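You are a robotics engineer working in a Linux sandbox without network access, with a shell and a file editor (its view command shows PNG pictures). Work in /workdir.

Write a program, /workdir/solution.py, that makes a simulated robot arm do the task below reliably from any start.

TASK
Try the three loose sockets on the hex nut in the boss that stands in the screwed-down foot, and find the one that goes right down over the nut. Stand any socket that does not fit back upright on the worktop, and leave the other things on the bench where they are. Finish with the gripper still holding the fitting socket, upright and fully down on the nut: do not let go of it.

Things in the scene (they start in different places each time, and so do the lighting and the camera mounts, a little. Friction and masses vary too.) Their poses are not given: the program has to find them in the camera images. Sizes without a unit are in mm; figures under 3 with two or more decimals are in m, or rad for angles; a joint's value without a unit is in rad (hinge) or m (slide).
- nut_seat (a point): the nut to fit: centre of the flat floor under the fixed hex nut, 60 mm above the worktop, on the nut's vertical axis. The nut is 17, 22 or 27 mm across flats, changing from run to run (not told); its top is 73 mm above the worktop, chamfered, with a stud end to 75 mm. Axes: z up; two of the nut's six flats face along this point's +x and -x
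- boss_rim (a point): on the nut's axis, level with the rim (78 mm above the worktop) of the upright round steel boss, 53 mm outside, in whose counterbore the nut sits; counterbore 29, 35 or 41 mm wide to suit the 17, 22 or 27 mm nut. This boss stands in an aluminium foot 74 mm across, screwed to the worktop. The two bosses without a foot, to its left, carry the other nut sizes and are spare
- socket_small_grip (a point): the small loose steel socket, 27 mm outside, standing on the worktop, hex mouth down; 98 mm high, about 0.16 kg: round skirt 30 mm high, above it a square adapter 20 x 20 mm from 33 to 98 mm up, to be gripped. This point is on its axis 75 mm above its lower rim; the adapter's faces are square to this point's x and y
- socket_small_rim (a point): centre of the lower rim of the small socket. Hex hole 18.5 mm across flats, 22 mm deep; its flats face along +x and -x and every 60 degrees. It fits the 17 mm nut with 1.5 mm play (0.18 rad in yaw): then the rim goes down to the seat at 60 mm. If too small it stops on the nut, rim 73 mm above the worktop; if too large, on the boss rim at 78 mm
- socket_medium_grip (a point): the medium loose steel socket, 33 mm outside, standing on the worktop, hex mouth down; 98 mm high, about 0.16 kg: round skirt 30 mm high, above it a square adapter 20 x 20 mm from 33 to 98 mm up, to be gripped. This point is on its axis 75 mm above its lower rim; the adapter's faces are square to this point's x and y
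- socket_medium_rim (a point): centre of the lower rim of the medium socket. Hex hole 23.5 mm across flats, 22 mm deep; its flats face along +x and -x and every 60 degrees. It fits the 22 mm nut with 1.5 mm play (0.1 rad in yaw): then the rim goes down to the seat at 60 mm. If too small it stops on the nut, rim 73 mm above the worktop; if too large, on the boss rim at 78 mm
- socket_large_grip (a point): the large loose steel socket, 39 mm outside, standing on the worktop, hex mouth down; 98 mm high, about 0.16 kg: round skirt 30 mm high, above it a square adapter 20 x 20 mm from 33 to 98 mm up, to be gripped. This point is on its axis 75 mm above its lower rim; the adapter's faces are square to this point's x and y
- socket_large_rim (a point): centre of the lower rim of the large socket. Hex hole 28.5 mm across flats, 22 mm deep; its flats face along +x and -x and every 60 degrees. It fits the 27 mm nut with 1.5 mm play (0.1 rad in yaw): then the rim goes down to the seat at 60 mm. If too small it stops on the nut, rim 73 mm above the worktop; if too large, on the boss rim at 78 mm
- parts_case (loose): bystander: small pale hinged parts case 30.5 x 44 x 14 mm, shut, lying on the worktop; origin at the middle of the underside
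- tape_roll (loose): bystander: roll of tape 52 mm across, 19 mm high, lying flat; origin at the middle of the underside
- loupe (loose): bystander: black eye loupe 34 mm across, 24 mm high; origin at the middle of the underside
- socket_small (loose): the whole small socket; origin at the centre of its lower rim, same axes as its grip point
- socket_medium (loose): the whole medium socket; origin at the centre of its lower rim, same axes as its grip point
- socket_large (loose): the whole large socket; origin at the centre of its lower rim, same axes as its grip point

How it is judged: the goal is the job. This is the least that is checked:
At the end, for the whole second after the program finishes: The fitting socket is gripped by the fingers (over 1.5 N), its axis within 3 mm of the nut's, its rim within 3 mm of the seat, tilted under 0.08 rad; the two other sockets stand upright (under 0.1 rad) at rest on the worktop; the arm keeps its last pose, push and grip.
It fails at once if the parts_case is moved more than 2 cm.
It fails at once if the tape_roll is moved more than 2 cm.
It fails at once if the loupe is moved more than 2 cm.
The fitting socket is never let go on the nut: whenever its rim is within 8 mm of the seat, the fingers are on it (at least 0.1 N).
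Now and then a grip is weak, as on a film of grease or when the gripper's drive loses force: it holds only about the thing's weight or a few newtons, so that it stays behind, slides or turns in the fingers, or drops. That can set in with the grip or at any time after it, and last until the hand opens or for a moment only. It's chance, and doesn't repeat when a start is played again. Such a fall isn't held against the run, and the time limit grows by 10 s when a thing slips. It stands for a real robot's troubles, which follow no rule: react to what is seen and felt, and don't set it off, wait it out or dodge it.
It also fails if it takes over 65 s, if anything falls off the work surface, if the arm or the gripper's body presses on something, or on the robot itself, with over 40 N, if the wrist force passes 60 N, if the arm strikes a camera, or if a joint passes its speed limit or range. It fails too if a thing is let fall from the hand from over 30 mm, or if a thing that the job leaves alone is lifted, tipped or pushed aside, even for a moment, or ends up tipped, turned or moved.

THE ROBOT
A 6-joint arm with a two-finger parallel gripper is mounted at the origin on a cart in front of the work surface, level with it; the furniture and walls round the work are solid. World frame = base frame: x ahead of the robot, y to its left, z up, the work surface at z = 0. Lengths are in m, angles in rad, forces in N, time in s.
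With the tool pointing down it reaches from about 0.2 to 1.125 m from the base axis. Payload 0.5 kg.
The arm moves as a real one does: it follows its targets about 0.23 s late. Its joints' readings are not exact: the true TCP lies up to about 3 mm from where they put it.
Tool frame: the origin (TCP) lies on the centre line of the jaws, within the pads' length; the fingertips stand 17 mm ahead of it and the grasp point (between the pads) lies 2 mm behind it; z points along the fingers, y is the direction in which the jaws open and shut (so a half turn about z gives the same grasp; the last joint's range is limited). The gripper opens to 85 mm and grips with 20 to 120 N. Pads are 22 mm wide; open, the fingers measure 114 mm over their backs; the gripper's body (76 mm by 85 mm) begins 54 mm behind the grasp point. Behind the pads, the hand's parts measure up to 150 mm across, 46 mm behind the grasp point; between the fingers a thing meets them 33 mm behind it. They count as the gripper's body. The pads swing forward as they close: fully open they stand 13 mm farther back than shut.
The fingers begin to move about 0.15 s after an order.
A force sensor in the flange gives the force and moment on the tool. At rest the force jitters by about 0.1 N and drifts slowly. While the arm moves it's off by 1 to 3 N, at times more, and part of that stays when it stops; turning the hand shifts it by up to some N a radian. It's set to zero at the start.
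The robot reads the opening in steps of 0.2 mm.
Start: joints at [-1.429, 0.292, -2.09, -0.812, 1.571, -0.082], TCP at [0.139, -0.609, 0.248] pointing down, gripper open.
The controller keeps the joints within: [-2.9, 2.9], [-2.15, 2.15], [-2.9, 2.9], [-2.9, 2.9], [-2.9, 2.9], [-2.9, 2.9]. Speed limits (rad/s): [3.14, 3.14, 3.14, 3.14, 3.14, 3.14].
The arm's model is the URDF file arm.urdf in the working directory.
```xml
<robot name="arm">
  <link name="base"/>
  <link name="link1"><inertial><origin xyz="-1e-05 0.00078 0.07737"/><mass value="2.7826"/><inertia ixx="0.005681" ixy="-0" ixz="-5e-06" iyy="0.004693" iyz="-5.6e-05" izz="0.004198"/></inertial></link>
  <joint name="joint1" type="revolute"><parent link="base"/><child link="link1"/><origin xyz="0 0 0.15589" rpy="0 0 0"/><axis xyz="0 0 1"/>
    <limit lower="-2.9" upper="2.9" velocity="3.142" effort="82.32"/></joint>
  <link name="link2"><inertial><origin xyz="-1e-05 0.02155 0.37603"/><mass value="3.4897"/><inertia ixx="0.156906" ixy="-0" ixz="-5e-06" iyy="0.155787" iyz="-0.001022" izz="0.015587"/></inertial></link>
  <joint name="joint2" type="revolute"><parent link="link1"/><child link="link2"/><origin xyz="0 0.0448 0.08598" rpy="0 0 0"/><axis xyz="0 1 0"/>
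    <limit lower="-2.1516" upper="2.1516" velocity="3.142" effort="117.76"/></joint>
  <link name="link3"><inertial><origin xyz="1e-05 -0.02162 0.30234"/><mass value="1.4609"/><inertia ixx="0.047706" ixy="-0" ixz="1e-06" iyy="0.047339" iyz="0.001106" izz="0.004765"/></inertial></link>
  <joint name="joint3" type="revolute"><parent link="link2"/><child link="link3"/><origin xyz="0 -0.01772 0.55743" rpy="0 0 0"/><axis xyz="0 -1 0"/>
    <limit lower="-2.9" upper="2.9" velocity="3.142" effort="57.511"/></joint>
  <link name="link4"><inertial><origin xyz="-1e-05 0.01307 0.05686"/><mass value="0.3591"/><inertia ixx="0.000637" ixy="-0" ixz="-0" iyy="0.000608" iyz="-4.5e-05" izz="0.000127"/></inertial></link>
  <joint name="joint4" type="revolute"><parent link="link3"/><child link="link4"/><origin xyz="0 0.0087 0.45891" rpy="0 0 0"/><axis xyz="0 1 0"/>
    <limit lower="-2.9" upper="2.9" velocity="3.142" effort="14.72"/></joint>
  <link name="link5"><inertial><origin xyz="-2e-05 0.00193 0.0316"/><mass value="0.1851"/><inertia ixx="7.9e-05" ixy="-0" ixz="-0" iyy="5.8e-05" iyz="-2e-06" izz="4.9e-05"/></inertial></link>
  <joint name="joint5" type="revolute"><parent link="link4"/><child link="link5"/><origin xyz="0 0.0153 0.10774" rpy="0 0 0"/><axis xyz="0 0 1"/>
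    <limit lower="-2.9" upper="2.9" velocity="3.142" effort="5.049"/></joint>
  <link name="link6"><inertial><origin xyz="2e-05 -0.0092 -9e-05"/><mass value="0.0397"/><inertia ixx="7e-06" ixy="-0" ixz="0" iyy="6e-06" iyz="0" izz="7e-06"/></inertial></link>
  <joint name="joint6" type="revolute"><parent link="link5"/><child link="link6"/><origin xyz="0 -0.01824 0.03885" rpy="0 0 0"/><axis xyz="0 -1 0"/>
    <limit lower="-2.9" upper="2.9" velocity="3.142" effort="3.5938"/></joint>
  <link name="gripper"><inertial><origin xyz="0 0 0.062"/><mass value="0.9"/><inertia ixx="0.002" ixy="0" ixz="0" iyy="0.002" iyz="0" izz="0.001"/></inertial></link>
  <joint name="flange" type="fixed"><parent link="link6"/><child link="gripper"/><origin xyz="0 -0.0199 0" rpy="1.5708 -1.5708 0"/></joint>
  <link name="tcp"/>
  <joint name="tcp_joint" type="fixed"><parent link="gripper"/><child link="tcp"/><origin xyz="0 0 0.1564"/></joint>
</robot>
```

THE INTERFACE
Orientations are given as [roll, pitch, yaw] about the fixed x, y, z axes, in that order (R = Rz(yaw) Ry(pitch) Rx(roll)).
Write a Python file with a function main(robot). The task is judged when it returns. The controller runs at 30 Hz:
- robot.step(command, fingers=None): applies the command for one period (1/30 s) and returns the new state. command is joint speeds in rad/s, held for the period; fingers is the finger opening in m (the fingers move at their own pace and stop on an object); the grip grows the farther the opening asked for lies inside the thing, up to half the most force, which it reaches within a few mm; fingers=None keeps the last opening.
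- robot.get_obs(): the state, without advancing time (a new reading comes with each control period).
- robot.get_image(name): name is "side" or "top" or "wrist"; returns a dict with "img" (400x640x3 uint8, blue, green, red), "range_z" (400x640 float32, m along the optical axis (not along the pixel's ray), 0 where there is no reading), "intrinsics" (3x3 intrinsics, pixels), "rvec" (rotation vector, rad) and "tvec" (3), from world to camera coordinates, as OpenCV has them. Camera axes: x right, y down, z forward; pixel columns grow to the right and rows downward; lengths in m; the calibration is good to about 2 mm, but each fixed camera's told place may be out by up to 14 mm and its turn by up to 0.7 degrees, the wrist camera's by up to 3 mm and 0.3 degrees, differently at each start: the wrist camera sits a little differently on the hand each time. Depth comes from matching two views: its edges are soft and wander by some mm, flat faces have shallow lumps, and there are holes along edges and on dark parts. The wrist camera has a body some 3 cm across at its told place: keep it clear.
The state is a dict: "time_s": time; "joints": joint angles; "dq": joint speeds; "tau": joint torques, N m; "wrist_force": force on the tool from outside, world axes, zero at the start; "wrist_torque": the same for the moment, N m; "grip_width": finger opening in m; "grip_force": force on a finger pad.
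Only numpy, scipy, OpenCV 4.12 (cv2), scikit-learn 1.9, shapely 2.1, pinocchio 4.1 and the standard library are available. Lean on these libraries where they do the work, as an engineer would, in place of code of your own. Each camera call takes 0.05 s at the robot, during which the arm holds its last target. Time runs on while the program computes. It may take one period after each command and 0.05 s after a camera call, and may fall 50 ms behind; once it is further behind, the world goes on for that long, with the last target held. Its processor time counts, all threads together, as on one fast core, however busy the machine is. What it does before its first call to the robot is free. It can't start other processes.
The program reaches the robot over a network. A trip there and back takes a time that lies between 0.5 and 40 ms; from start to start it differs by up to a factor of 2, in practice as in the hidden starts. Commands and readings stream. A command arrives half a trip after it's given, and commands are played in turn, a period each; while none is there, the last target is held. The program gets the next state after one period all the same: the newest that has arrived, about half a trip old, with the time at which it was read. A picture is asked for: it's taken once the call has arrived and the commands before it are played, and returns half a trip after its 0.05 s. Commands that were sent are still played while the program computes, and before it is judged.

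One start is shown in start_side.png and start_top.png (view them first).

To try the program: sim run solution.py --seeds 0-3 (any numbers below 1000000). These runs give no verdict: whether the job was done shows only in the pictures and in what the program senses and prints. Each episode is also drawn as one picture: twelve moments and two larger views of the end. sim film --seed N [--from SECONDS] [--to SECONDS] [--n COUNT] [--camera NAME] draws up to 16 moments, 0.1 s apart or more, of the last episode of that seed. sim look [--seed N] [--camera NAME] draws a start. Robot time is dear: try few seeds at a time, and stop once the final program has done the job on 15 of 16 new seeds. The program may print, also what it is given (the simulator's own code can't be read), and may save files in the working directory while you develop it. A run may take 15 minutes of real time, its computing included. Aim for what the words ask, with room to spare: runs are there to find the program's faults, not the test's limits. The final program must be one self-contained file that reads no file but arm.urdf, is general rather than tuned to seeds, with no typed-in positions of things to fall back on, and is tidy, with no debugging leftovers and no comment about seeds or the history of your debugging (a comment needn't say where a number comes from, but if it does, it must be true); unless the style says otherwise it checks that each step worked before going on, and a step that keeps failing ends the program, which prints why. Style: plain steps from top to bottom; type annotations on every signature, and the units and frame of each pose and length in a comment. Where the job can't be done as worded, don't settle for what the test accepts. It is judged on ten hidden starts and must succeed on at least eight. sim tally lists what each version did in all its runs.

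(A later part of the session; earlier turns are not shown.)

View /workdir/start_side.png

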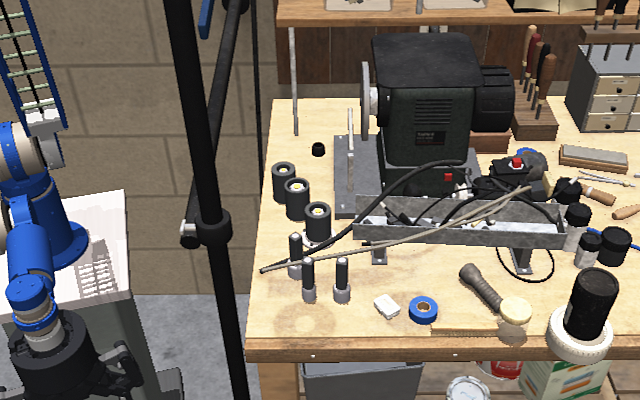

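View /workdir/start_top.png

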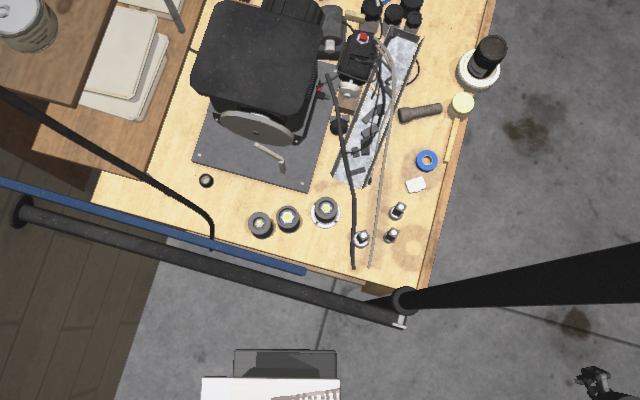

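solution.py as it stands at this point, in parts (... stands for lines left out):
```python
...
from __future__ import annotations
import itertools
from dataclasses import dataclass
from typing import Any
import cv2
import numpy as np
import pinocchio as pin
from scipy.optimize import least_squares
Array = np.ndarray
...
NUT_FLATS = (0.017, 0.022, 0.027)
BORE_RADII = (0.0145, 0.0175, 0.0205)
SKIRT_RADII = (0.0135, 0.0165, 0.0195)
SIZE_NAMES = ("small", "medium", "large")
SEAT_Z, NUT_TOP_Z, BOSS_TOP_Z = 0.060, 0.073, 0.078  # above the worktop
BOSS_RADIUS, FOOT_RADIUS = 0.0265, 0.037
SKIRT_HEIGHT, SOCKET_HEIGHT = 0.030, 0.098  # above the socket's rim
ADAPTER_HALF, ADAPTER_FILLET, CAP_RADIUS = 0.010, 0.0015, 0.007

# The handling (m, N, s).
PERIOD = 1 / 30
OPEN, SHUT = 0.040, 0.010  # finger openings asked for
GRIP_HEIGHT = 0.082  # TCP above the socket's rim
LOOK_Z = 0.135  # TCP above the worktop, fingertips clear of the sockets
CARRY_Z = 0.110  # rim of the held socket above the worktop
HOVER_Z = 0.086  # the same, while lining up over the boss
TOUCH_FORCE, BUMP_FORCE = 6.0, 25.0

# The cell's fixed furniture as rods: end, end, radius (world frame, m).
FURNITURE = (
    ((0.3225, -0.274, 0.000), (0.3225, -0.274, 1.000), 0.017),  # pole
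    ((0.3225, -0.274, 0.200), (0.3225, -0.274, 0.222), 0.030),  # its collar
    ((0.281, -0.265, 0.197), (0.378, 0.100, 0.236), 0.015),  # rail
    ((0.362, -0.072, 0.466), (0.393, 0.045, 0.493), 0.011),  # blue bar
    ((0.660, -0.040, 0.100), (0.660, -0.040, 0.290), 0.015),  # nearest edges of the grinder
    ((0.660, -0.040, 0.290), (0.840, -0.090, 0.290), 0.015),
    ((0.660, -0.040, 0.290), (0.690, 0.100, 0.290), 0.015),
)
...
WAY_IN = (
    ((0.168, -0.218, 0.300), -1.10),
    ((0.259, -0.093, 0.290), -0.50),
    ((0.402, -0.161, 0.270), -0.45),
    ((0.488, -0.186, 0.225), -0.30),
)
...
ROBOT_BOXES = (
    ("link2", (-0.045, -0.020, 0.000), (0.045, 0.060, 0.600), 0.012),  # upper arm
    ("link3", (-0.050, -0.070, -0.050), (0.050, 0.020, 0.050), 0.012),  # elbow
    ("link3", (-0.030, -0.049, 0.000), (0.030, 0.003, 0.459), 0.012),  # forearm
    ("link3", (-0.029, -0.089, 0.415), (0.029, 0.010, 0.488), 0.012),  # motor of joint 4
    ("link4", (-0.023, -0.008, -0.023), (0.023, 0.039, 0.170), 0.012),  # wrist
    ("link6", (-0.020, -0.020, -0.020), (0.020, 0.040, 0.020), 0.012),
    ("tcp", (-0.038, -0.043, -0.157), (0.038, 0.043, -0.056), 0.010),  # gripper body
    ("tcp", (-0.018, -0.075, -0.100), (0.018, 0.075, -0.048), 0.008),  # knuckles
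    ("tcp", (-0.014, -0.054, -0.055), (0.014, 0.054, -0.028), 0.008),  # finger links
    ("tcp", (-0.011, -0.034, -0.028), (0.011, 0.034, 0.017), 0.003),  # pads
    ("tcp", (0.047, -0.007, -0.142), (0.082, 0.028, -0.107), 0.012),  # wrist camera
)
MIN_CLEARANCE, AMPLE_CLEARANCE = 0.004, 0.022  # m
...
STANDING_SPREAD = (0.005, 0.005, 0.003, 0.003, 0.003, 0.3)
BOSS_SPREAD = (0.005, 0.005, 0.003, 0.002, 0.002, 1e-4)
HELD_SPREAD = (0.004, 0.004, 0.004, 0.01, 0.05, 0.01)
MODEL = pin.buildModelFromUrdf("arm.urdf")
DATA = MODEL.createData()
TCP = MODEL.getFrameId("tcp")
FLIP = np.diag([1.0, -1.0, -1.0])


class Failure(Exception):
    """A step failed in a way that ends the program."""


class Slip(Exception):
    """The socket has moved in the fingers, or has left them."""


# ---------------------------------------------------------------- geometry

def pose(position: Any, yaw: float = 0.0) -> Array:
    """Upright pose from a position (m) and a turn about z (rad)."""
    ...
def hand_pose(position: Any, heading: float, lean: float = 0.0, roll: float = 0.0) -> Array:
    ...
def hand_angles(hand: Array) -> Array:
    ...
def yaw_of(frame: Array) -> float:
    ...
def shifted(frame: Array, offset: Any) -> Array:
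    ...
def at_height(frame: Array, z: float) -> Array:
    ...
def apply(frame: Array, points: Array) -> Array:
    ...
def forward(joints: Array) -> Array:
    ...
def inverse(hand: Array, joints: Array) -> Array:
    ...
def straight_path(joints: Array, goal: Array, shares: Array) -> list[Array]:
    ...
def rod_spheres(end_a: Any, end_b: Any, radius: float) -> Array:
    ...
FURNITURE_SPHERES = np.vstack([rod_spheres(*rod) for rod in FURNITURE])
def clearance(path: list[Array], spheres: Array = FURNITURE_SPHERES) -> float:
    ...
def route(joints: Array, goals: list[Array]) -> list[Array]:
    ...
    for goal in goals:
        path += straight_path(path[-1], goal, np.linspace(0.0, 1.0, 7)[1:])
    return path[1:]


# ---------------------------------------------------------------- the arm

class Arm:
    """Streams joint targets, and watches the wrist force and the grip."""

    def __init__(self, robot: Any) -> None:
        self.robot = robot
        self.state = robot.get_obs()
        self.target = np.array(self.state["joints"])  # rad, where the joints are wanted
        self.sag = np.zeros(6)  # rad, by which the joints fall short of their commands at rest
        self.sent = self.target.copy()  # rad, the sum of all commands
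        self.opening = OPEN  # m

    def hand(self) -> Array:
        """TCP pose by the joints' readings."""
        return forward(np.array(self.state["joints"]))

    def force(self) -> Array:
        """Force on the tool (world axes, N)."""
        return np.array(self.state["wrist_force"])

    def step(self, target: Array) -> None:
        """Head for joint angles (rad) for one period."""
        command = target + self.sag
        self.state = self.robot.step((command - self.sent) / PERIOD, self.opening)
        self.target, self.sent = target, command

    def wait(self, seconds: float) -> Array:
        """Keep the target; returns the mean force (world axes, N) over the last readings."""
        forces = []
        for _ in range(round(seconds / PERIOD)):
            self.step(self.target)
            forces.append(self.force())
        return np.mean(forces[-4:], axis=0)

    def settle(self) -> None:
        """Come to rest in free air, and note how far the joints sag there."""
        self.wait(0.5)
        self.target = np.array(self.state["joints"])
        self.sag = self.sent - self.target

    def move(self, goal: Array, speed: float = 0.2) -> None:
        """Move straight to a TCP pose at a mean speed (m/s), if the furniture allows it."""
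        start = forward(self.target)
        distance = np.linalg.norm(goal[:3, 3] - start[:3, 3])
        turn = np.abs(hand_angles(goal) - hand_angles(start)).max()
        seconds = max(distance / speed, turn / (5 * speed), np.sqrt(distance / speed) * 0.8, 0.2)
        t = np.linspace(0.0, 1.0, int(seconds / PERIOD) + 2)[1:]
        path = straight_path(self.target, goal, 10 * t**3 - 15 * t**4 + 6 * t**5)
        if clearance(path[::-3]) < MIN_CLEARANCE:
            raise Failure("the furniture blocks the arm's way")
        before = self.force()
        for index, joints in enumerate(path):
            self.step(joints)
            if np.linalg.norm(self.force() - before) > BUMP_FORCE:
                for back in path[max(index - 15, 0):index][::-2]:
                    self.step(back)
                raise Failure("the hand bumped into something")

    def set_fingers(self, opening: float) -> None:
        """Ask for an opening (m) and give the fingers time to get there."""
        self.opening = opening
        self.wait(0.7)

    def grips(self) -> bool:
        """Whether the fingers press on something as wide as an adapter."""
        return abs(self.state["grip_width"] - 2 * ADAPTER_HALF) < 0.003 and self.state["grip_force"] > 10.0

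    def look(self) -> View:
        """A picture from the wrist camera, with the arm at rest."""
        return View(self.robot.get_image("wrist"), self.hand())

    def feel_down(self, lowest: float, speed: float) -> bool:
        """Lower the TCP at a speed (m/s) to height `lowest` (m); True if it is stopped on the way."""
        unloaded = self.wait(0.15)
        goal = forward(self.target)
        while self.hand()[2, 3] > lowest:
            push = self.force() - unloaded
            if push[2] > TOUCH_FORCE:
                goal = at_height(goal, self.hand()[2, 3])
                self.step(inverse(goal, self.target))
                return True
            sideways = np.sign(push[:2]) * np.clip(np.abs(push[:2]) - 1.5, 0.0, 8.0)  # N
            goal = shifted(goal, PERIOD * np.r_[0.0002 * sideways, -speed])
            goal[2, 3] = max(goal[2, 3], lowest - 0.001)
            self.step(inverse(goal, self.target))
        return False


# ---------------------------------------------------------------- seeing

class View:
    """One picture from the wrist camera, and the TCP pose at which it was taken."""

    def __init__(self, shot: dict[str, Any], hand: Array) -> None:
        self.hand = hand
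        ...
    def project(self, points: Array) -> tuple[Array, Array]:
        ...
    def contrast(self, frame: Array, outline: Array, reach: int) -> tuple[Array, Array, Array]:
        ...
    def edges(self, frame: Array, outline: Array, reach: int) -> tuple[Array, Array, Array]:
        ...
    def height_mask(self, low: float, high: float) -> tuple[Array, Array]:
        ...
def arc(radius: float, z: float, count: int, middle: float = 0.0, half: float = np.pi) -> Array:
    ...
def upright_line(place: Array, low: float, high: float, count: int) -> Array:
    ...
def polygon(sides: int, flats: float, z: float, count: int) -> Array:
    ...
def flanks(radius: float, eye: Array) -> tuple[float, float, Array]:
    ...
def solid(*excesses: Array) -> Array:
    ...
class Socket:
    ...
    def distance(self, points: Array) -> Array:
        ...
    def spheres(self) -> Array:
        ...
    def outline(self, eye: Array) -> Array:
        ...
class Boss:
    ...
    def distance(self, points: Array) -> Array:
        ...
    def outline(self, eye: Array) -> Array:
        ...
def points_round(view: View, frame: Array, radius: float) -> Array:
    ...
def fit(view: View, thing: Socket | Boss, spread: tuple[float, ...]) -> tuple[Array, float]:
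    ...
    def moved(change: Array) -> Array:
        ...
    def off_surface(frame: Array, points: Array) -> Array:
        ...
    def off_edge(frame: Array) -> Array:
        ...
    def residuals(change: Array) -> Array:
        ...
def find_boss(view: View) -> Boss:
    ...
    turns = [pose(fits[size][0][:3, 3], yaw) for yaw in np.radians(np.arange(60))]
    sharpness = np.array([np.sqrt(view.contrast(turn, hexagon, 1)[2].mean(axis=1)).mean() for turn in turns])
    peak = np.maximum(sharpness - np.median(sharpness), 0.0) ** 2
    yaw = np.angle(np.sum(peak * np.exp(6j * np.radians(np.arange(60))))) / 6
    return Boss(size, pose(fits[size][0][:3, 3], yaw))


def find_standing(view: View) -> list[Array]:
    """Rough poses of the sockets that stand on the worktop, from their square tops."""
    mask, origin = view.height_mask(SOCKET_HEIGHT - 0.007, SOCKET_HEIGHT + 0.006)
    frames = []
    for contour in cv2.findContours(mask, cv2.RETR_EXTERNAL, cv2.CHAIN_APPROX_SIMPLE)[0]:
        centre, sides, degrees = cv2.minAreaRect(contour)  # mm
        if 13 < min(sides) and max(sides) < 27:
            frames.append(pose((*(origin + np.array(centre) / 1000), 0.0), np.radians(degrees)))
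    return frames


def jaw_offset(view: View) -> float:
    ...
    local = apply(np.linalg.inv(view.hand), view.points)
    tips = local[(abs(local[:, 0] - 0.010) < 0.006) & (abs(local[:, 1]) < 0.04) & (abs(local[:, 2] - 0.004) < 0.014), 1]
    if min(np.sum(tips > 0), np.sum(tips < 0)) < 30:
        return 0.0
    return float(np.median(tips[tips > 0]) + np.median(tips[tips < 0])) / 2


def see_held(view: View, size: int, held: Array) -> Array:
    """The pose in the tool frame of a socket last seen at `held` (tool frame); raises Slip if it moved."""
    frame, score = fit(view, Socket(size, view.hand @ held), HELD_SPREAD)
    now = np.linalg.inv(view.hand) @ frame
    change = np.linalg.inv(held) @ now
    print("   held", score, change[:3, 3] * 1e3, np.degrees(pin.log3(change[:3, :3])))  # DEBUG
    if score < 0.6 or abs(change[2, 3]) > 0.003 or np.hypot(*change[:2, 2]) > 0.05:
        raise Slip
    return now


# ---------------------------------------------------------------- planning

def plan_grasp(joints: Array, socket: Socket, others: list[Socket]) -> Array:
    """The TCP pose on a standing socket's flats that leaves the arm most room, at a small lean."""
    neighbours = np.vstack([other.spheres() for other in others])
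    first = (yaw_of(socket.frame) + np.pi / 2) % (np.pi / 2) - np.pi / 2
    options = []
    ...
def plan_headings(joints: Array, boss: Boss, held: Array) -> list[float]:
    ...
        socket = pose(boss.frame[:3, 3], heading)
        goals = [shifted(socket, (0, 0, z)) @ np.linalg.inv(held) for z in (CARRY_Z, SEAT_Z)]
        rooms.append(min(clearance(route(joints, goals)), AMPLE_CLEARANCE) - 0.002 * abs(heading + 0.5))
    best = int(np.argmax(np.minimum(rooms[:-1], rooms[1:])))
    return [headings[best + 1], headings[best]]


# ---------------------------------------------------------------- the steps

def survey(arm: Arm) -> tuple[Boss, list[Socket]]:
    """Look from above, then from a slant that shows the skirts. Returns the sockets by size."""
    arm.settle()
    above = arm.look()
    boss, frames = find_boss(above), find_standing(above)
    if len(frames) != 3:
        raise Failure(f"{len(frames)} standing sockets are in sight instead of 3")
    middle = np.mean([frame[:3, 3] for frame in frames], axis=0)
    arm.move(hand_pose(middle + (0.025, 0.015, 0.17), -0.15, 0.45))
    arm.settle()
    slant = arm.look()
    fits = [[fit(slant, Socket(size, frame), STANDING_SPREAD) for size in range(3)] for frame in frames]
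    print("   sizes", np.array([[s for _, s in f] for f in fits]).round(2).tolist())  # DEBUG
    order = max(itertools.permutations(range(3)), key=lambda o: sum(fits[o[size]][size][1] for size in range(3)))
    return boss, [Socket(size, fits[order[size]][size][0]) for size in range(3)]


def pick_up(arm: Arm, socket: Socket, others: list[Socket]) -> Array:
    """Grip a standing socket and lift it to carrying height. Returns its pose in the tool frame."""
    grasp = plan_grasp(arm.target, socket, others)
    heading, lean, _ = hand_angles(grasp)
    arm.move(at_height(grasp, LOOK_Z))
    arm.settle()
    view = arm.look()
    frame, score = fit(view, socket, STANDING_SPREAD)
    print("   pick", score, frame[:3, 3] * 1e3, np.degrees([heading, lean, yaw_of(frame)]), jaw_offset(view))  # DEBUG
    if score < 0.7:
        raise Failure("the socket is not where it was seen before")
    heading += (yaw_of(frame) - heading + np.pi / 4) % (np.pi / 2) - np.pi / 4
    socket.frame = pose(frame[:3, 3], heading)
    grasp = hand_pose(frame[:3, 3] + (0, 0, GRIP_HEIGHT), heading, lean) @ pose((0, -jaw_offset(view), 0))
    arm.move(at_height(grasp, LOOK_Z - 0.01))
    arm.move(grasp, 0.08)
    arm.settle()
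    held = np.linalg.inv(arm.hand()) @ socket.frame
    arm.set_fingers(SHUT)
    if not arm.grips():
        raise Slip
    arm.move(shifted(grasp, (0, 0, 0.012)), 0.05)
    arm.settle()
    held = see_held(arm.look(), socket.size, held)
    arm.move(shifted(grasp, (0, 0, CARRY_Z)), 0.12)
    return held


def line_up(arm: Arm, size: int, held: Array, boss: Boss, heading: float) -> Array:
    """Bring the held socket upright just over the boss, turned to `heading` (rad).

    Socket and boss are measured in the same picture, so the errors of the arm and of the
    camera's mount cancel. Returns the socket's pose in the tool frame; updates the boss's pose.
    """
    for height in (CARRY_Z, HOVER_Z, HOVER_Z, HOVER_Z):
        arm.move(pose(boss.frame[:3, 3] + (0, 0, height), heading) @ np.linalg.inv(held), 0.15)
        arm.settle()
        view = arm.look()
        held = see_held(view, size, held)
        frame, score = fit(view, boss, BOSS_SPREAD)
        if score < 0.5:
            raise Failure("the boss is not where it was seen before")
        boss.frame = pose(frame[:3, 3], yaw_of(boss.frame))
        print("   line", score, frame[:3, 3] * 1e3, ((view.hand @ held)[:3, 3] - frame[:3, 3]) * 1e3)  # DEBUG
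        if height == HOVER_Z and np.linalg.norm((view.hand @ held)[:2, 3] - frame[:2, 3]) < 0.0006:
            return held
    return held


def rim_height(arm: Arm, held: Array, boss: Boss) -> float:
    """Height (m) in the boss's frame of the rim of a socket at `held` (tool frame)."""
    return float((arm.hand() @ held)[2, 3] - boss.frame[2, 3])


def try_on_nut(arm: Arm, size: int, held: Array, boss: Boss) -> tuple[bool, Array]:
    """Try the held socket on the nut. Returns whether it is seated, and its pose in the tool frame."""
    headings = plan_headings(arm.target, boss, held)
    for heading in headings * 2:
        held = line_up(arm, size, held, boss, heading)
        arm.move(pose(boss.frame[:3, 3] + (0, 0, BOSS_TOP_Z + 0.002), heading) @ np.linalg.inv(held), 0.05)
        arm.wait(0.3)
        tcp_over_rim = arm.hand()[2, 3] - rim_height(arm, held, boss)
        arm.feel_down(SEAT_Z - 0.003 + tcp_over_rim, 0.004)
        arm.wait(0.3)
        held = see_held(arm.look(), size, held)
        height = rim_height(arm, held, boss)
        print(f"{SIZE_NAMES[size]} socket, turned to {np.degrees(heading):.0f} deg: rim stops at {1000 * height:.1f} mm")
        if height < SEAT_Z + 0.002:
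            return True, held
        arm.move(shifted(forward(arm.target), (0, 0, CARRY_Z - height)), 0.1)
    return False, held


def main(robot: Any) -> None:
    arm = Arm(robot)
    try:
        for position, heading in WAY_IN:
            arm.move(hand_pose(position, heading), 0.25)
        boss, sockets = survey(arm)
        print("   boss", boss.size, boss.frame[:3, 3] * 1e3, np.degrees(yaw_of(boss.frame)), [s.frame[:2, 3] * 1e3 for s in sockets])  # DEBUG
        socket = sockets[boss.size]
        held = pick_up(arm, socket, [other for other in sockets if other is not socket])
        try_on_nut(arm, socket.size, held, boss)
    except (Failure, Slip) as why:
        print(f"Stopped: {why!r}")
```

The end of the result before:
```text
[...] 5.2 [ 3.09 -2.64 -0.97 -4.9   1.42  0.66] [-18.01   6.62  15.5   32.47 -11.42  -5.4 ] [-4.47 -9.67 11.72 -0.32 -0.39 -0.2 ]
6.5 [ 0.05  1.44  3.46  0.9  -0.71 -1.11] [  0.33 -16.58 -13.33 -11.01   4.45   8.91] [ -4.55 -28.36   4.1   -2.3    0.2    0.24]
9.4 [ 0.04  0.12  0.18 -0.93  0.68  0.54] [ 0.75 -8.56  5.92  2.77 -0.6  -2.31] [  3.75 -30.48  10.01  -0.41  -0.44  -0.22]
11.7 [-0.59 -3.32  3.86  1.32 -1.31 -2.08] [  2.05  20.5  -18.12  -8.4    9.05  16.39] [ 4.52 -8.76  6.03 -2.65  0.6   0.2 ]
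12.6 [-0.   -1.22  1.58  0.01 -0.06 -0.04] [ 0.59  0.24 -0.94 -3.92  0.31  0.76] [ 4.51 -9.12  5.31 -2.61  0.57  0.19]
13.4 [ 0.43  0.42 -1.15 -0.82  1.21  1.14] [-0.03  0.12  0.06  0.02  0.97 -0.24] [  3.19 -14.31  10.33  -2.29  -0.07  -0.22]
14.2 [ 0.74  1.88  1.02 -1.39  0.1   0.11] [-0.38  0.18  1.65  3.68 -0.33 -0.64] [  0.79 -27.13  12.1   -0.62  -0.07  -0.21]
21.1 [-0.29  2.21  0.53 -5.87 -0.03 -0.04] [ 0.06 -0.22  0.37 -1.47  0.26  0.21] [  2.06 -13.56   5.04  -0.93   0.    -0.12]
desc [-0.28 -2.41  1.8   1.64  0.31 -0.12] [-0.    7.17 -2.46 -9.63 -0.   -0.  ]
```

```bash
cd /workdir; python3 - <<'E'
s=open('solution.py').read()
s=s.replace('''LOOK_Z = 0.135  # TCP above the worktop, fingertips clear of the sockets
''','''LOOK_RISE = 0.053  # TCP above its gripping height, fingertips clear of the socket
''')
s=s.replace('''TOUCH_FORCE, BUMP_FORCE = 6.0, 25.0
''','''TOUCH_FORCE, BUMP_FORCE, FIRM_GRIP = 6.0, 25.0, 10.0
SAG = np.array([0.0, -0.0009, 0.00125, -0.0005, 0.0, 0.0])  # rad, joint readings less commands at rest
''')
s=s.replace('''class Slip(Exception):
    """The socket has moved in the fingers, or has left them."""''','''class Dropped(Exception):
    """The socket has left the fingers."""''')
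a=s.index("class Arm:");b=s.index("    def move(self")
s=s[:a]+'''class Arm:
    """Streams joint targets, and watches the wrist force and the grip."""

    def __init__(self, robot: Any) -> None:
        self.robot = robot
        self.state = robot.get_obs()
        self.target = np.array(self.state["joints"]) + SAG  # rad, where the joints are wanted
        self.opening = OPEN  # m

    def hand(self) -> Array:
        """TCP pose by the joints' readings."""
        return forward(np.array(self.state["joints"]))

    def aim(self) -> Array:
        """TCP pose that the arm is heading for."""
        return forward(self.target)

    def force(self) -> Array:
        """Force on the tool (world axes, N)."""
        return np.array(self.state["wrist_force"])

    def step(self, target: Array) -> None:
        """Head for joint angles (rad) for one period."""
        self.state = self.robot.step((target - self.target) / PERIOD, self.opening)
        self.target = target

    def wait(self, seconds: float) -> Array:
        """Keep the target; returns the mean force (world axes, N) over the last readings."""
        forces = []
        for _ in range(round(seconds / PERIOD)):
            self.step(self.target)
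            forces.append(self.force())
        return np.mean(forces[-4:], axis=0)

    def settle(self, tolerance: float = 0.003) -> None:
        """Wait for the TCP to rest within a tolerance (m) of its aim; the joints stick for a while."""
        self.wait(0.3)
        for _ in range(round(2.0 / PERIOD)):
            error = (self.hand()[:3, 3] - self.aim()[:3, 3]) * (1.0, 1.0, 0.3)
            if np.linalg.norm(error) < tolerance and np.abs(self.state["dq"]).max() < 0.008:
                return
            self.step(self.target)

'''+s[b:]
s=s.replace("        start = forward(self.target)\n        distance","        start = self.aim()\n        distance").replace("        goal = forward(self.target)\n        while","        goal = self.aim()\n        while")
a=s.index("    def grips(self)");b=s.index("    def look(self)")
s=s[:a]+'''    def has_socket(self) -> bool:
        """Whether the shut fingers are kept apart by an adapter."""
        return self.state["grip_width"] > 2 * ADAPTER_HALF - 0.003

'''+s[b:]
a=s.index("    def feel_down");b=s.index("# ---------------------------------------------------------------- seeing")
s=s[:a]+'''    def feel_down(self, depth: float, speed: float = 0.006) -> None:
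        """Lower the TCP at a speed (m/s) until it is stopped or has gone `depth` (m), yielding sideways."""
        unloaded = self.wait(0.15)
        goal = self.aim()
        for _ in range(round(depth / speed / PERIOD)):
            push = self.force() - unloaded
            if push[2] > TOUCH_FORCE:
                self.step(inverse(at_height(goal, self.hand()[2, 3]), self.target))
                break
            sideways = np.sign(push[:2]) * np.clip(np.abs(push[:2]) - 1.5, 0.0, 8.0)  # N
            goal = shifted(goal, PERIOD * np.r_[0.0002 * sideways, -speed])
            self.step(inverse(goal, self.target))
        self.wait(0.3)


'''+s[b:]
a=s.index("def find_standing");b=s.index("    frames = []\n    for contour")
s=s[:a]+'''def find_standing(view: View, base: float = 0.0) -> list[Array]:
    """Rough poses of the sockets that stand at height `base` (m), from their square tops."""
    mask, origin = view.height_mask(base + SOCKET_HEIGHT - 0.007, base + SOCKET_HEIGHT + 0.006)
'''+s[b:]
s=s.replace("np.array(centre) / 1000), 0.0), np.radians","np.array(centre) / 1000), base), np.radians")
a=s.index("def see_held");b=s.index("# ---------------------------------------------------------------- planning")
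s=s[:a]+'''def find_held(view: View, size: int, held: Array) -> tuple[Array, float]:
    """Pose and score of a socket last seen at `held` (tool frame); it may have slid or swung since."""
    last = Socket(size, view.hand @ held)
    local = apply(np.linalg.inv(last.frame), view.points)
    local = local[(abs(local[:, 1]) < 0.02) & (abs(local[:, 0]) < 0.07) & (abs(local[:, 2] - 0.035) < 0.085)]
    local = local[::max(1, len(local) // 500)]
    pivot = pose(np.linalg.inv(held)[:3, 3])
    changes = [pivot @ pin.SE3(pin.rpy.rpyToMatrix(0.0, swing, 0.0), np.zeros(3)).homogeneous
               @ np.linalg.inv(pivot) @ pose((0.0, 0.0, slide))
               for swing in np.radians(np.arange(-32, 33, 4)) for slide in np.arange(-0.036, 0.025, 0.004)]
    misfit = [np.minimum(abs(last.distance(apply(np.linalg.inv(change), local))), 0.003).sum() for change in changes]
    return fit(view, Socket(size, last.frame @ changes[int(np.argmin(misfit))]), HELD_SPREAD)


'''+s[b:]
a=s.index("# ---------------------------------------------------------------- the steps")
s=s[:a]+'''# ---------------------------------------------------------------- the steps

@dataclass
class Grip:
    """A socket in the fingers."""
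    size: int
    held: Array  # its pose in the tool frame
    weak: bool = False  # it has moved in the fingers, or they have lost their force

    def hand_for(self, socket: Array) -> Array:
        """The TCP pose that puts the socket at a pose."""
        return socket @ np.linalg.inv(self.held)


def check_grip(arm: Arm, grip: Grip) -> View:
    """See how the socket sits in the fingers now, and note any slip. Returns the picture."""
    view = arm.look()
    frame, score = find_held(view, grip.size, grip.held)
    change = np.linalg.inv(view.hand @ grip.held) @ frame
    print("   held", round(score, 2), change[:3, 3] * 1e3, np.degrees(pin.log3(change[:3, :3])), round(arm.state["grip_force"], 1), arm.state["time_s"])  # DEBUG
    if not arm.has_socket() or score < 0.5:
        raise Dropped
    grip.held = np.linalg.inv(view.hand) @ frame
    if abs(change[2, 3]) > 0.0025 or np.hypot(*change[:2, 2]) > 0.05 or arm.state["grip_force"] < FIRM_GRIP:
        print(f"The grip is weak: {arm.state['grip_force']:.1f} N, slid {1000 * change[2, 3]:.1f} mm")
        grip.weak = True
    return view


def survey(arm: Arm) -> tuple[Boss, list[Socket]]:
    """Look from above, then from a slant that shows the skirts. Returns the sockets by size."""
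    arm.settle()
    above = arm.look()
    boss, frames = find_boss(above), find_standing(above)
    if len(frames) != 3:
        raise Failure(f"{len(frames)} standing sockets are in sight instead of 3")
    middle = np.mean([frame[:3, 3] for frame in frames], axis=0)
    arm.move(hand_pose(middle + (0.025, 0.015, 0.17), -0.15, 0.45))
    arm.settle()
    slant = arm.look()
    fits = [[fit(slant, Socket(size, frame), STANDING_SPREAD) for size in range(3)] for frame in frames]
    print("   sizes", np.array([[s for _, s in f] for f in fits]).round(2).tolist())  # DEBUG
    order = max(itertools.permutations(range(3)), key=lambda o: sum(fits[o[size]][size][1] for size in range(3)))
    return boss, [Socket(size, fits[order[size]][size][0]) for size in range(3)]


def take_hold(arm: Arm, socket: Socket, grasp: Array) -> Grip:
    """Move the open fingers to a TCP pose on a standing socket, and shut them."""
    arm.move(grasp, 0.08)
    arm.settle(0.001)
    grip = Grip(socket.size, np.linalg.inv(arm.hand()) @ socket.frame)
    arm.set_fingers(SHUT)
    if not arm.has_socket():
        raise Dropped
    return grip


def pick_up(arm: Arm, socket: Socket, others: list[Socket]) -> Grip:
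    """Grip a standing socket and lift it to carrying height. Updates where the socket stood."""
    grasp = plan_grasp(arm.target, socket, others)
    heading, lean, _ = hand_angles(grasp)
    for _ in range(4):
        arm.move(shifted(grasp, (0, 0, LOOK_RISE)))
        arm.settle()
        view = arm.look()
        frame, score = fit(view, socket, STANDING_SPREAD)
        print("   pick", round(score, 2), frame[:3, 3] * 1e3, np.degrees([heading, lean, yaw_of(frame)]), jaw_offset(view))  # DEBUG
        if score < 0.7:
            raise Dropped
        heading += (yaw_of(frame) - heading + np.pi / 4) % (np.pi / 2) - np.pi / 4
        socket.frame = pose(frame[:3, 3], heading)
        grasp = hand_pose(frame[:3, 3] + (0, 0, GRIP_HEIGHT), heading, lean) @ pose((0, -jaw_offset(view), 0))
        arm.move(shifted(grasp, (0, 0, LOOK_RISE - 0.01)))
        grip = take_hold(arm, socket, grasp)
        if arm.state["grip_force"] > FIRM_GRIP:
            arm.move(shifted(grasp, (0, 0, 0.010)), 0.03)
            arm.settle()
            check_grip(arm, grip)
            if not grip.weak:
                arm.move(shifted(grasp, (0, 0, CARRY_Z - frame[2, 3])), 0.1)
                return grip
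            arm.feel_down((arm.hand() @ grip.held)[2, 3] - frame[2, 3] + 0.001, 0.008)
        print("Gripping again")
        arm.set_fingers(OPEN)
    raise Failure("the fingers cannot get a firm grip")


def line_up(arm: Arm, grip: Grip, boss: Boss, heading: float, height: float) -> float:
    """Hold the socket upright over the boss, turned to `heading` (rad), its rim at a height (m).

    Socket and boss are then measured in the same picture, so that the errors of the arm and
    of the camera's mount cancel. Updates both, and returns the rim's height (m) as seen.
    """
    arm.move(grip.hand_for(pose(boss.frame[:3, 3] + (0, 0, height), heading)), 0.1)
    arm.settle()
    view = check_grip(arm, grip)
    frame, score = fit(view, boss, BOSS_SPREAD)
    if score < 0.5:
        raise Failure("the boss is not where it was seen before")
    boss.frame = pose(frame[:3, 3], yaw_of(boss.frame))
    print("   line", round(score, 2), frame[:3, 3] * 1e3, ((view.hand @ grip.held)[:3, 3] - frame[:3, 3]) * 1e3)  # DEBUG
    return rim_height(arm, grip, boss)


def rim_height(arm: Arm, grip: Grip, boss: Boss) -> float:
    """Height (m) of the held socket's rim in the boss's frame."""
    return float((arm.hand() @ grip.held)[2, 3] - boss.frame[2, 3])


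def lower_onto_nut(arm: Arm, grip: Grip, boss: Boss, heading: float) -> float:
    """Lower the socket, turned to `heading` (rad), until it stops. Returns its rim's height (m)."""
    height = rim_height(arm, grip, boss)
    if height > BOSS_TOP_Z + 0.002:
        height = BOSS_TOP_Z + 0.002
        arm.move(grip.hand_for(pose(boss.frame[:3, 3] + (0, 0, height), heading)), 0.02)
        arm.settle(0.0003)
    print("   off", ((arm.hand() @ grip.held)[:3, 3] - boss.frame[:3, 3]) * 1e3)  # DEBUG
    arm.feel_down(height - SEAT_Z + 0.004)
    check_grip(arm, grip)
    return rim_height(arm, grip, boss)


def grip_afresh(arm: Arm, grip: Grip) -> None:
    """Open and shut the fingers on a socket that rests on top of the nut or of the boss."""
    print("Gripping again")
    socket = Socket(grip.size, arm.hand() @ grip.held)
    heading, lean, _ = hand_angles(arm.aim())
    arm.set_fingers(2 * ADAPTER_HALF + 0.010)
    grasp = hand_pose(apply(socket.frame, np.array([0, 0, GRIP_HEIGHT])), heading, lean)
    jaws = (np.linalg.inv(grasp) @ arm.aim())[1, 3]  # m, along the tool's y axis
    grip.held, grip.weak = take_hold(arm, socket, grasp @ pose((0, jaws, 0))).held, False


def try_on_nut(arm: Arm, grip: Grip, boss: Boss, rounds: int) -> bool:
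    """Try the held socket on the nut at both turns. Ends with it seated (True) or just over the boss."""
    headings = plan_headings(arm.target, boss, grip.held)
    line_up(arm, grip, boss, headings[0], CARRY_Z)
    for heading in headings * rounds:
        line_up(arm, grip, boss, heading, HOVER_Z)
        height = lower_onto_nut(arm, grip, boss, heading)
        print(f"The {SIZE_NAMES[grip.size]} socket at {np.degrees(heading):.0f} deg: rim stops at {1000 * height:.1f} mm")
        if height < SEAT_Z + 0.0018:
            return True
        if grip.weak and height > NUT_TOP_Z - 0.003:
            grip_afresh(arm, grip)
        arm.move(shifted(arm.aim(), (0, 0, HOVER_Z - height)), 0.04)
    return False


def put_back(arm: Arm, grip: Grip, socket: Socket) -> None:
    """Stand the held socket where it came from, and let go."""
    arm.move(grip.hand_for(at_height(arm.aim() @ grip.held, CARRY_Z)), 0.1)
    arm.move(grip.hand_for(at_height(socket.frame, CARRY_Z)), 0.1)
    arm.settle()
    check_grip(arm, grip)
    arm.move(grip.hand_for(shifted(socket.frame, (0, 0, 0.006))), 0.08)
    arm.settle()
    arm.feel_down(0.010)
    check_grip(arm, grip)
    if (arm.hand() @ grip.held)[2, 3] > 0.004:
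        raise Failure("the socket does not come down on the worktop")
    arm.set_fingers(OPEN)
    arm.move(shifted(arm.aim(), (0, 0, LOOK_RISE)), 0.1)
    arm.settle()
    if fit(arm.look(), socket, STANDING_SPREAD)[1] < 0.7:
        raise Failure("the socket that was put back is not standing")


def find_dropped(arm: Arm, socket: Socket, others: list[Socket]) -> None:
    """Back away and find where a lost socket now stands, on the worktop or on the boss."""
    print("The socket is out of the fingers: looking for it")
    arm.set_fingers(OPEN)
    overlook = hand_pose(*WAY_IN[-1])
    arm.move(at_height(arm.aim(), overlook[2, 3]), 0.1)
    arm.move(overlook)
    arm.settle()
    view = arm.look()
    frames = [frame for base in (0.0, SEAT_Z, BOSS_TOP_Z - 0.002) for frame in find_standing(view, base)]
    if len(frames) != 3:
        raise Failure("a socket has fallen over")
    for other in others:
        other.frame = frames.pop(int(np.argmin([np.linalg.norm((f - other.frame)[:3, 3]) for f in frames])))
    socket.frame = fit(view, Socket(socket.size, frames[0]), STANDING_SPREAD)[0]


def try_socket(arm: Arm, socket: Socket, others: list[Socket], boss: Boss) -> bool:
    """Try one socket. It ends seated and gripped (True), or standing on the worktop again."""
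    home = Socket(socket.size, socket.frame)
    for _ in range(3):
        try:
            grip = pick_up(arm, socket, others)
            if socket.frame[2, 3] < 0.01:
                home.frame = socket.frame
            if try_on_nut(arm, grip, boss, rounds=2 if socket.size == boss.size else 1):
                return True
            put_back(arm, grip, home)
            return False
        except Dropped:
            find_dropped(arm, socket, others)
    raise Failure(f"the {SIZE_NAMES[socket.size]} socket keeps getting lost")


def main(robot: Any) -> None:
    """Go in, survey the bench, and try the sockets, the likeliest first."""
    arm = Arm(robot)
    try:
        for position, heading in WAY_IN:
            arm.move(hand_pose(position, heading), 0.22)
        boss, sockets = survey(arm)
        print("   boss", boss.size, boss.frame[:3, 3] * 1e3, np.degrees(yaw_of(boss.frame)), *[s.frame[:2, 3] * 1e3 for s in sockets])  # DEBUG
        for socket in sorted(sockets, key=lambda socket: abs(socket.size - boss.size)):
            if try_socket(arm, socket, [other for other in sockets if other is not socket], boss):
                print(f"Done: the {SIZE_NAMES[socket.size]} socket is down on the nut, "
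                      f"gripped with {arm.state['grip_force']:.0f} N")
                return
        raise Failure("none of the sockets goes down over the nut")
    except Failure as why:
        print(f"Stopped: {why}")
'''
open('solution.py','w').write(s)
E
grep -n "SAG\|self.sent\|self.sag" solution.py; python3 -c "
from solution import *
import pickle,glob,time
np.set_printoptions(precision=2,suppress=True,linewidth=190)
for f,k in (('d/r92157.pkl',0),('d/r13991.pkl',2)):
  L,S=pickle.load(open(f,'rb'))
  for s in S[3:]:
    v=View(s[1],forward(s[2]['joints']));h,l,_=hand_angles(v.hand)
    held=np.linalg.inv(v.hand)@pose(v.hand[:3,3]-(0,0,.082),h)
    out=[]
    for e,sw in ((0,0),(.025,0),(-.015,0),(0.01,.3)):
      t=time.time();F,sc=find_held(v,k,pin.SE3(pin.rpy.rpyToMatrix(0,sw,0),np.zeros(3)).homogeneous@held@pose((0,0,e)));out.append(np.r_[F[:3,3]*1e3,sc])
    print(*out,time.time()-t)
"
```

```text
42:SAG = np.array([0.0, -0.0009, 0.00125, -0.0005, 0.0, 0.0])  # rad, joint readings less commands at rest
204:        self.target = np.array(self.state["joints"]) + SAG  # rad, where the joints are wanted
[ 476.14 -204.87    9.93    1.27] [ 476.09 -204.86    9.81    1.31] [ 476.15 -204.87    9.94    1.27] [ 476.14 -204.87    9.94    1.32] 0.04597806930541992
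[ 544.7  -114.7   112.05    1.31] [ 544.71 -114.72  112.08    1.26] [ 544.71 -114.72  112.08    1.26] [ 544.7  -114.7   112.06    1.36] 0.039823293685913086
[ 543.1  -111.17   84.18    1.27] [ 543.09 -111.15   84.15    1.25] [ 543.09 -111.15   84.15    1.25] [ 543.11 -111.17   84.2     1.29] 0.0415339469909668
[ 543.09 -111.17   84.04    1.25] [ 543.09 -111.17   84.03    1.23] [ 543.09 -111.17   84.03    1.23] [ 543.1  -111.17   84.06    1.29] 0.041066884994506836
[ 545.83 -112.91   85.77    1.26] [ 545.83 -112.91   85.78    1.21] [ 545.83 -112.91   85.78    1.21] [ 545.83 -112.9    85.76    1.31] 0.039711952209472656
[ 545.04 -112.92   60.35    0.84] [ 545.03 -112.94   60.36    0.83] [ 545.03 -112.94   60.36    0.83] [ 545.03 -112.92   60.39    0.85] 0.04310345649719238
[ 524.9  -283.82   10.65    1.34] [ 525.01 -283.88   10.82    1.31] [ 525.01 -283.88   10.82    1.31] [ 524.91 -283.81   10.64    1.38] 0.041332244873046875
[ 535.39 -146.73  108.92    1.33] [ 535.39 -146.73  108.93    1.31] [ 535.39 -146.73  108.93    1.31] [ 535.39 -146.74  108.93    1.29] 0.037933349609375
[ 533.57 -144.63   86.51    1.26] [ 533.59 -144.62   86.51    1.23] [ 533.59 -144.62   86.51    1.23] [ 533.6  -144.63   86.52    1.27] 0.04118227958679199
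[ 533.2  -145.09   60.04    0.96] [ 533.17 -145.08   60.05    0.94] [ 533.17 -145.08   60.05    0.94] [ 533.29 -145.17   60.09    0.92] 0.038073062896728516
```

```bash
cd /workdir; cat solution.py rec.py > t.py; sim run t.py --seeds 4-9
```

```text
seed 4: ran (21.3 s, 0.43 s of it while the program computed)
  peaks (forces smoothed over 0.04 s; joint_speed as a share of its limit): {'wrist_N': 7.08, 'joint_speed': 0.42}
  printed:
       sizes [[0.97, 1.37, 0.93], [1.58, 1.12, 1.12], [1.04, 1.19, 1.64]]
       boss 0 [ 556.86 -134.98   -4.34] -17.544708436765198 [ 476.15 -271.78] [ 474.92 -205.78] [ 534.41 -290.21]
       pick 1.62 [ 476.55 -272.6    -3.53] [12.32 28.   13.06] 0.0021199123822868565
       held 1.3 [0.05 1.14 0.23] [-0.12  0.62 -0.9 ] 61.7 10.3917
       held 1.27 [0.04 0.02 0.01] [ 0.01 -0.03  0.29] 61.5 13.5417
       line 1.25 [ 555.5  -134.61   -3.68] [  1.26  -0.64 109.42]
       held 1.22 [ 0.02 -0.01  0.01] [-0.03  0.   -0.19] 61.6 14.4583
       line 1.19 [ 555.5  -134.67   -3.77] [ 0.44  0.28 86.49]
       off [ 0.09  0.24 79.98]
       held 0.88 [-0.44  0.01 -0.04] [0.   0.26 0.11] 62.4 19.95
    The small socket at -18 deg: rim stops at 60.3 mm
    Done: the small socket is down on the nut, gripped with 62 N
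       saved r97886 19.95 62.41608381271362
seed 5: ran (21.34 s, 0.45 s of it while the program computed)
  peaks (forces smoothed over 0.04 s; joint_speed as a share of its limit): {'wrist_N': 5.15, 'joint_speed': 0.42}
  printed:
       sizes [[0.76, 0.93, 1.16], [1.11, 1.48, 1.11], [1.67, 1.09, 1.17]]
       boss 1 [ 554.6  -123.96   -2.12] -12.632760730086604 [ 525.57 -288.32] [ 471.3  -267.23] [ 483.35 -210.57]
       pick 1.62 [ 471.85 -267.32   -2.91] [ 9.35 28.    9.91] 0.0029831761663546424
       held 1.32 [0.81 1.59 0.3 ] [ 0.02  0.38 -0.94] 25.9 10.675
       held 1.32 [ 0.03 -0.02  0.  ] [-0.02 -0.03  0.45] 25.8 13.7917
       line 1.13 [ 553.21 -123.45   -2.68] [  1.19  -0.91 110.63]
       held 1.21 [ 0.02 -0.    0.07] [ 0.01 -0.04 -0.44] 25.8 14.7417
       line 1.06 [ 553.21 -123.23   -2.78] [ 0.41  0.08 86.53]
       off [-0.09 -0.17 80.08]
       held 0.76 [ 0.07 -0.17  3.81] [-0.39  0.11 -1.06] 28.0 19.9917
    The grip is weak: 28.0 N, slid 3.8 mm
    The medium socket at -13 deg: rim stops at 60.0 mm
    Done: the medium socket is down on the nut, gripped with 28 N
       saved r43429 19.9917 28.030469119548798
seed 6: ran (28.37 s, 0.43 s of it while the program computed)
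  peaks (forces smoothed over 0.04 s; joint_speed as a share of its limit): {'wrist_N': 7.78, 'joint_speed': 0.54}
  printed:
       sizes [[1.04, 1.24, 0.92], [1.57, 1.01, 1.08], [1.0, 1.18, 1.62]]
       boss 2 [ 543.92 -143.38    0.46] -10.271687225289464 [ 466.01 -264.71] [ 477.18 -211.57] [ 522.29 -299.05]
       pick 1.64 [ 524.82 -299.      0.59] [65.13 28.   64.77] 0.002952480370403049
       held 1.48 [-0.15  1.31  0.03] [-0.    0.42 -0.68] 62.3 11.0917
       held 1.45 [ 0.04 -0.06  0.05] [-0.06  0.03  0.15] 62.1 15.075
       line 1.13 [ 544.45 -143.58    0.68] [ -0.53   0.   109.9 ]
       held 1.38 [ 0.03  0.03 -0.03] [ 0.02 -0.08 -0.08] 62.1 15.9917
       line 1.01 [ 544.43 -143.63    0.48] [ 0.52  0.37 86.77]
       off [ 0.05  0.25 79.93]
       held 1.19 [-0.45  0.11  0.1 ] [0.09 0.32 0.07] 63.1 19.7167
    The large socket at -10 deg: rim stops at 71.4 mm
       held 1.39 [ 0.53 -0.08 -0.14] [-0.09 -0.36 -0.17] 62.1 21.8
       line 1.06 [ 543.81 -142.91    0.65] [ 1.18 -1.21 85.81]
       off [ 0.3  -0.07 80.32]
       held 1.05 [-0.66 -0.05  0.12] [-0.01  0.42  0.09] 63.2 27.0167
    The large socket at -40 deg: rim stops at 60.3 mm
    Done: the large socket is down on the nut, gripped with 63 N
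       saved r97105 27.0167 63.20235729217529
seed 7: ran (26.7 s, 0.43 s of it while the program computed)
  peaks (forces smoothed over 0.04 s; joint_speed as a share of its limit): {'wrist_N': 5.62, 'joint_speed': 0.41}
  printed:
       sizes [[1.08, 1.37, 0.92], [1.46, 0.95, 0.92], [0.99, 1.08, 1.52]]
       boss 2 [ 546.33 -117.33   -1.08] -14.286245626328586 [ 471.98 -261.45] [ 475.47 -200.45] [ 529.81 -299.53]
       pick 1.61 [ 529.99 -299.75   -0.82] [ 4.57 20.   91.62] 0.0011485431362337484
       held 1.41 [0.36 1.34 0.31] [ 0.01  0.5  -0.99] 49.7 10.3917
       held 1.35 [0.08 0.   0.12] [ 0.04 -0.11 -0.09] 49.7 13.7417
       line 0.94 [ 546.74 -116.46   -0.58] [ -0.17  -1.41 109.74]
       held 1.26 [ 0.11 -0.02 -0.02] [-0.03 -0.04 -0.07] 49.7 14.6583
       line 0.89 [ 546.72 -116.32   -0.58] [ 0.17 -0.33 86.42]
       off [-0.12 -0.06 80.07]
       held 1.2 [-1.55 -0.18  0.46] [-0.09  1.01 -0.13] 49.7 17.9167
    The large socket at -44 deg: rim stops at 70.8 mm
       held 1.29 [6.28 0.38 0.01] [ 0.18 -4.05  0.3 ] 48.1 20.0333
    The grip is weak: 48.1 N, slid 0.0 mm
       line 0.91 [ 547.78 -115.8    -0.73] [ 1.36 -6.33 86.29]
       off [-0.1  -0.04 80.05]
       held 0.96 [-1.07 -0.45  0.25] [-0.26  0.63  0.11] 49.9 25.35
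    The large socket at -74 deg: rim stops at 60.1 mm
    Done: the large socket is down on the nut, gripped with 50 N
       saved r11844 25.35 49.88786816596985
seed 8: ran (21.48 s, 0.36 s of it while the program computed)
  peaks (forces smoothed over 0.04 s; joint_speed as a share of its limit): {'wrist_N': 8.79, 'joint_speed': 0.41}
  printed:
       sizes [[0.84, 1.04, 1.25], [1.14, 1.53, 0.99], [1.64, 1.06, 1.11]]
       boss 2 [ 537.88 -113.58   -0.63] 0.18279196005218637 [ 522.22 -294.73] [ 471.31 -266.36] [ 470.92 -207.04]
       pick 1.31 [ 470.63 -207.33   -0.24] [ 2.12 20.    5.66] 0.0007827688842359376
       held 1.27 [-0.03  0.66  0.02] [-0.26  0.66 -0.32] 60.9 10.45
       held 1.33 [ 0.    0.08 -0.  ] [ 0.07 -0.01 -0.64] 60.7 14.2
       line 0.98 [ 538.08 -112.12   -0.1 ] [  0.12  -1.65 109.85]
       held 1.22 [ 0.12 -0.05  0.04] [-0.02 -0.05 -0.13] 60.7 15.1167
       line 0.83 [ 538.04 -112.22   -0.04] [ 0.2   0.01 86.24]
       off [ 0.    0.08 80.09]
       held 0.99 [-0.22 -0.19 -0.04] [-0.15  0.15  0.34] 61.9 20.1333
    The large socket at -60 deg: rim stops at 59.7 mm
    Done: the large socket is down on the nut, gripped with 62 N
       saved r36873 20.1333 61.85143232345581
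seed 9: ran (26.32 s, 0.4 s of it while the program computed)
  peaks (forces smoothed over 0.04 s; joint_speed as a share of its limit): {'wrist_N': 9.11, 'joint_speed': 0.41}
  printed:
       sizes [[1.25, 0.91, 0.86], [1.1, 1.62, 1.07], [0.99, 1.07, 1.6]]
       boss 2 [ 556.3  -125.53   -1.14] -15.298062404203153 [ 469.44 -212.1 ] [ 471.1 -268.3] [ 525.59 -291.18]
       pick 1.61 [ 526.39 -291.1    -0.94] [ 7.2  20.    6.36] 0.0033355882841351325
       held 1.37 [-0.24  1.16  0.36] [-0.2   0.38 -0.22] 61.4 10.3167
       held 1.38 [-0.02  0.04  0.01] [ 0.01  0.05 -0.02] 61.3 13.6417
       line 1.07 [ 555.   -124.3    -0.92] [  1.5   -1.58 109.89]
       held 1.24 [ 0.05 -0.08 -0.02] [-0.05 -0.04  0.19] 61.3 14.5583
       line 0.97 [ 554.98 -124.23   -1.07] [ 0.14 -0.2  86.59]
       off [-0.01  0.27 80.04]
       held 1.12 [-0.78 -0.17  0.12] [-0.11  0.6  -0.29] 62.4 17.675
    The large socket at -45 deg: rim stops at 71.3 mm
       held 1.15 [ 0.8   0.2  -0.12] [ 0.1  -0.61  0.2 ] 61.3 19.7917
       line 0.9 [ 554.96 -123.21   -0.97] [ 0.6  -1.76 85.81]
       off [ 0.3  -0.14 80.44]
       held 0.93 [-0.41 -0.29  0.05] [-0.15  0.28 -0.08] 62.6 24.975
    The large socket at -75 deg: rim stops at 60.2 mm
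    Done: the large socket is down on the nut, gripped with 63 N
       saved r31172 24.975 62.60031580924988
seed 4 drawn, picture: /workdir/pics/film_19_4.png
seed 5 drawn, picture: /workdir/pics/film_19_5.png
seed 6 drawn, picture: /workdir/pics/film_19_6.png
seed 7 drawn, picture: /workdir/pics/film_19_7.png
seed 8 drawn, picture: /workdir/pics/film_19_8.png
seed 9 drawn, picture: /workdir/pics/film_19_9.png
6 run
```

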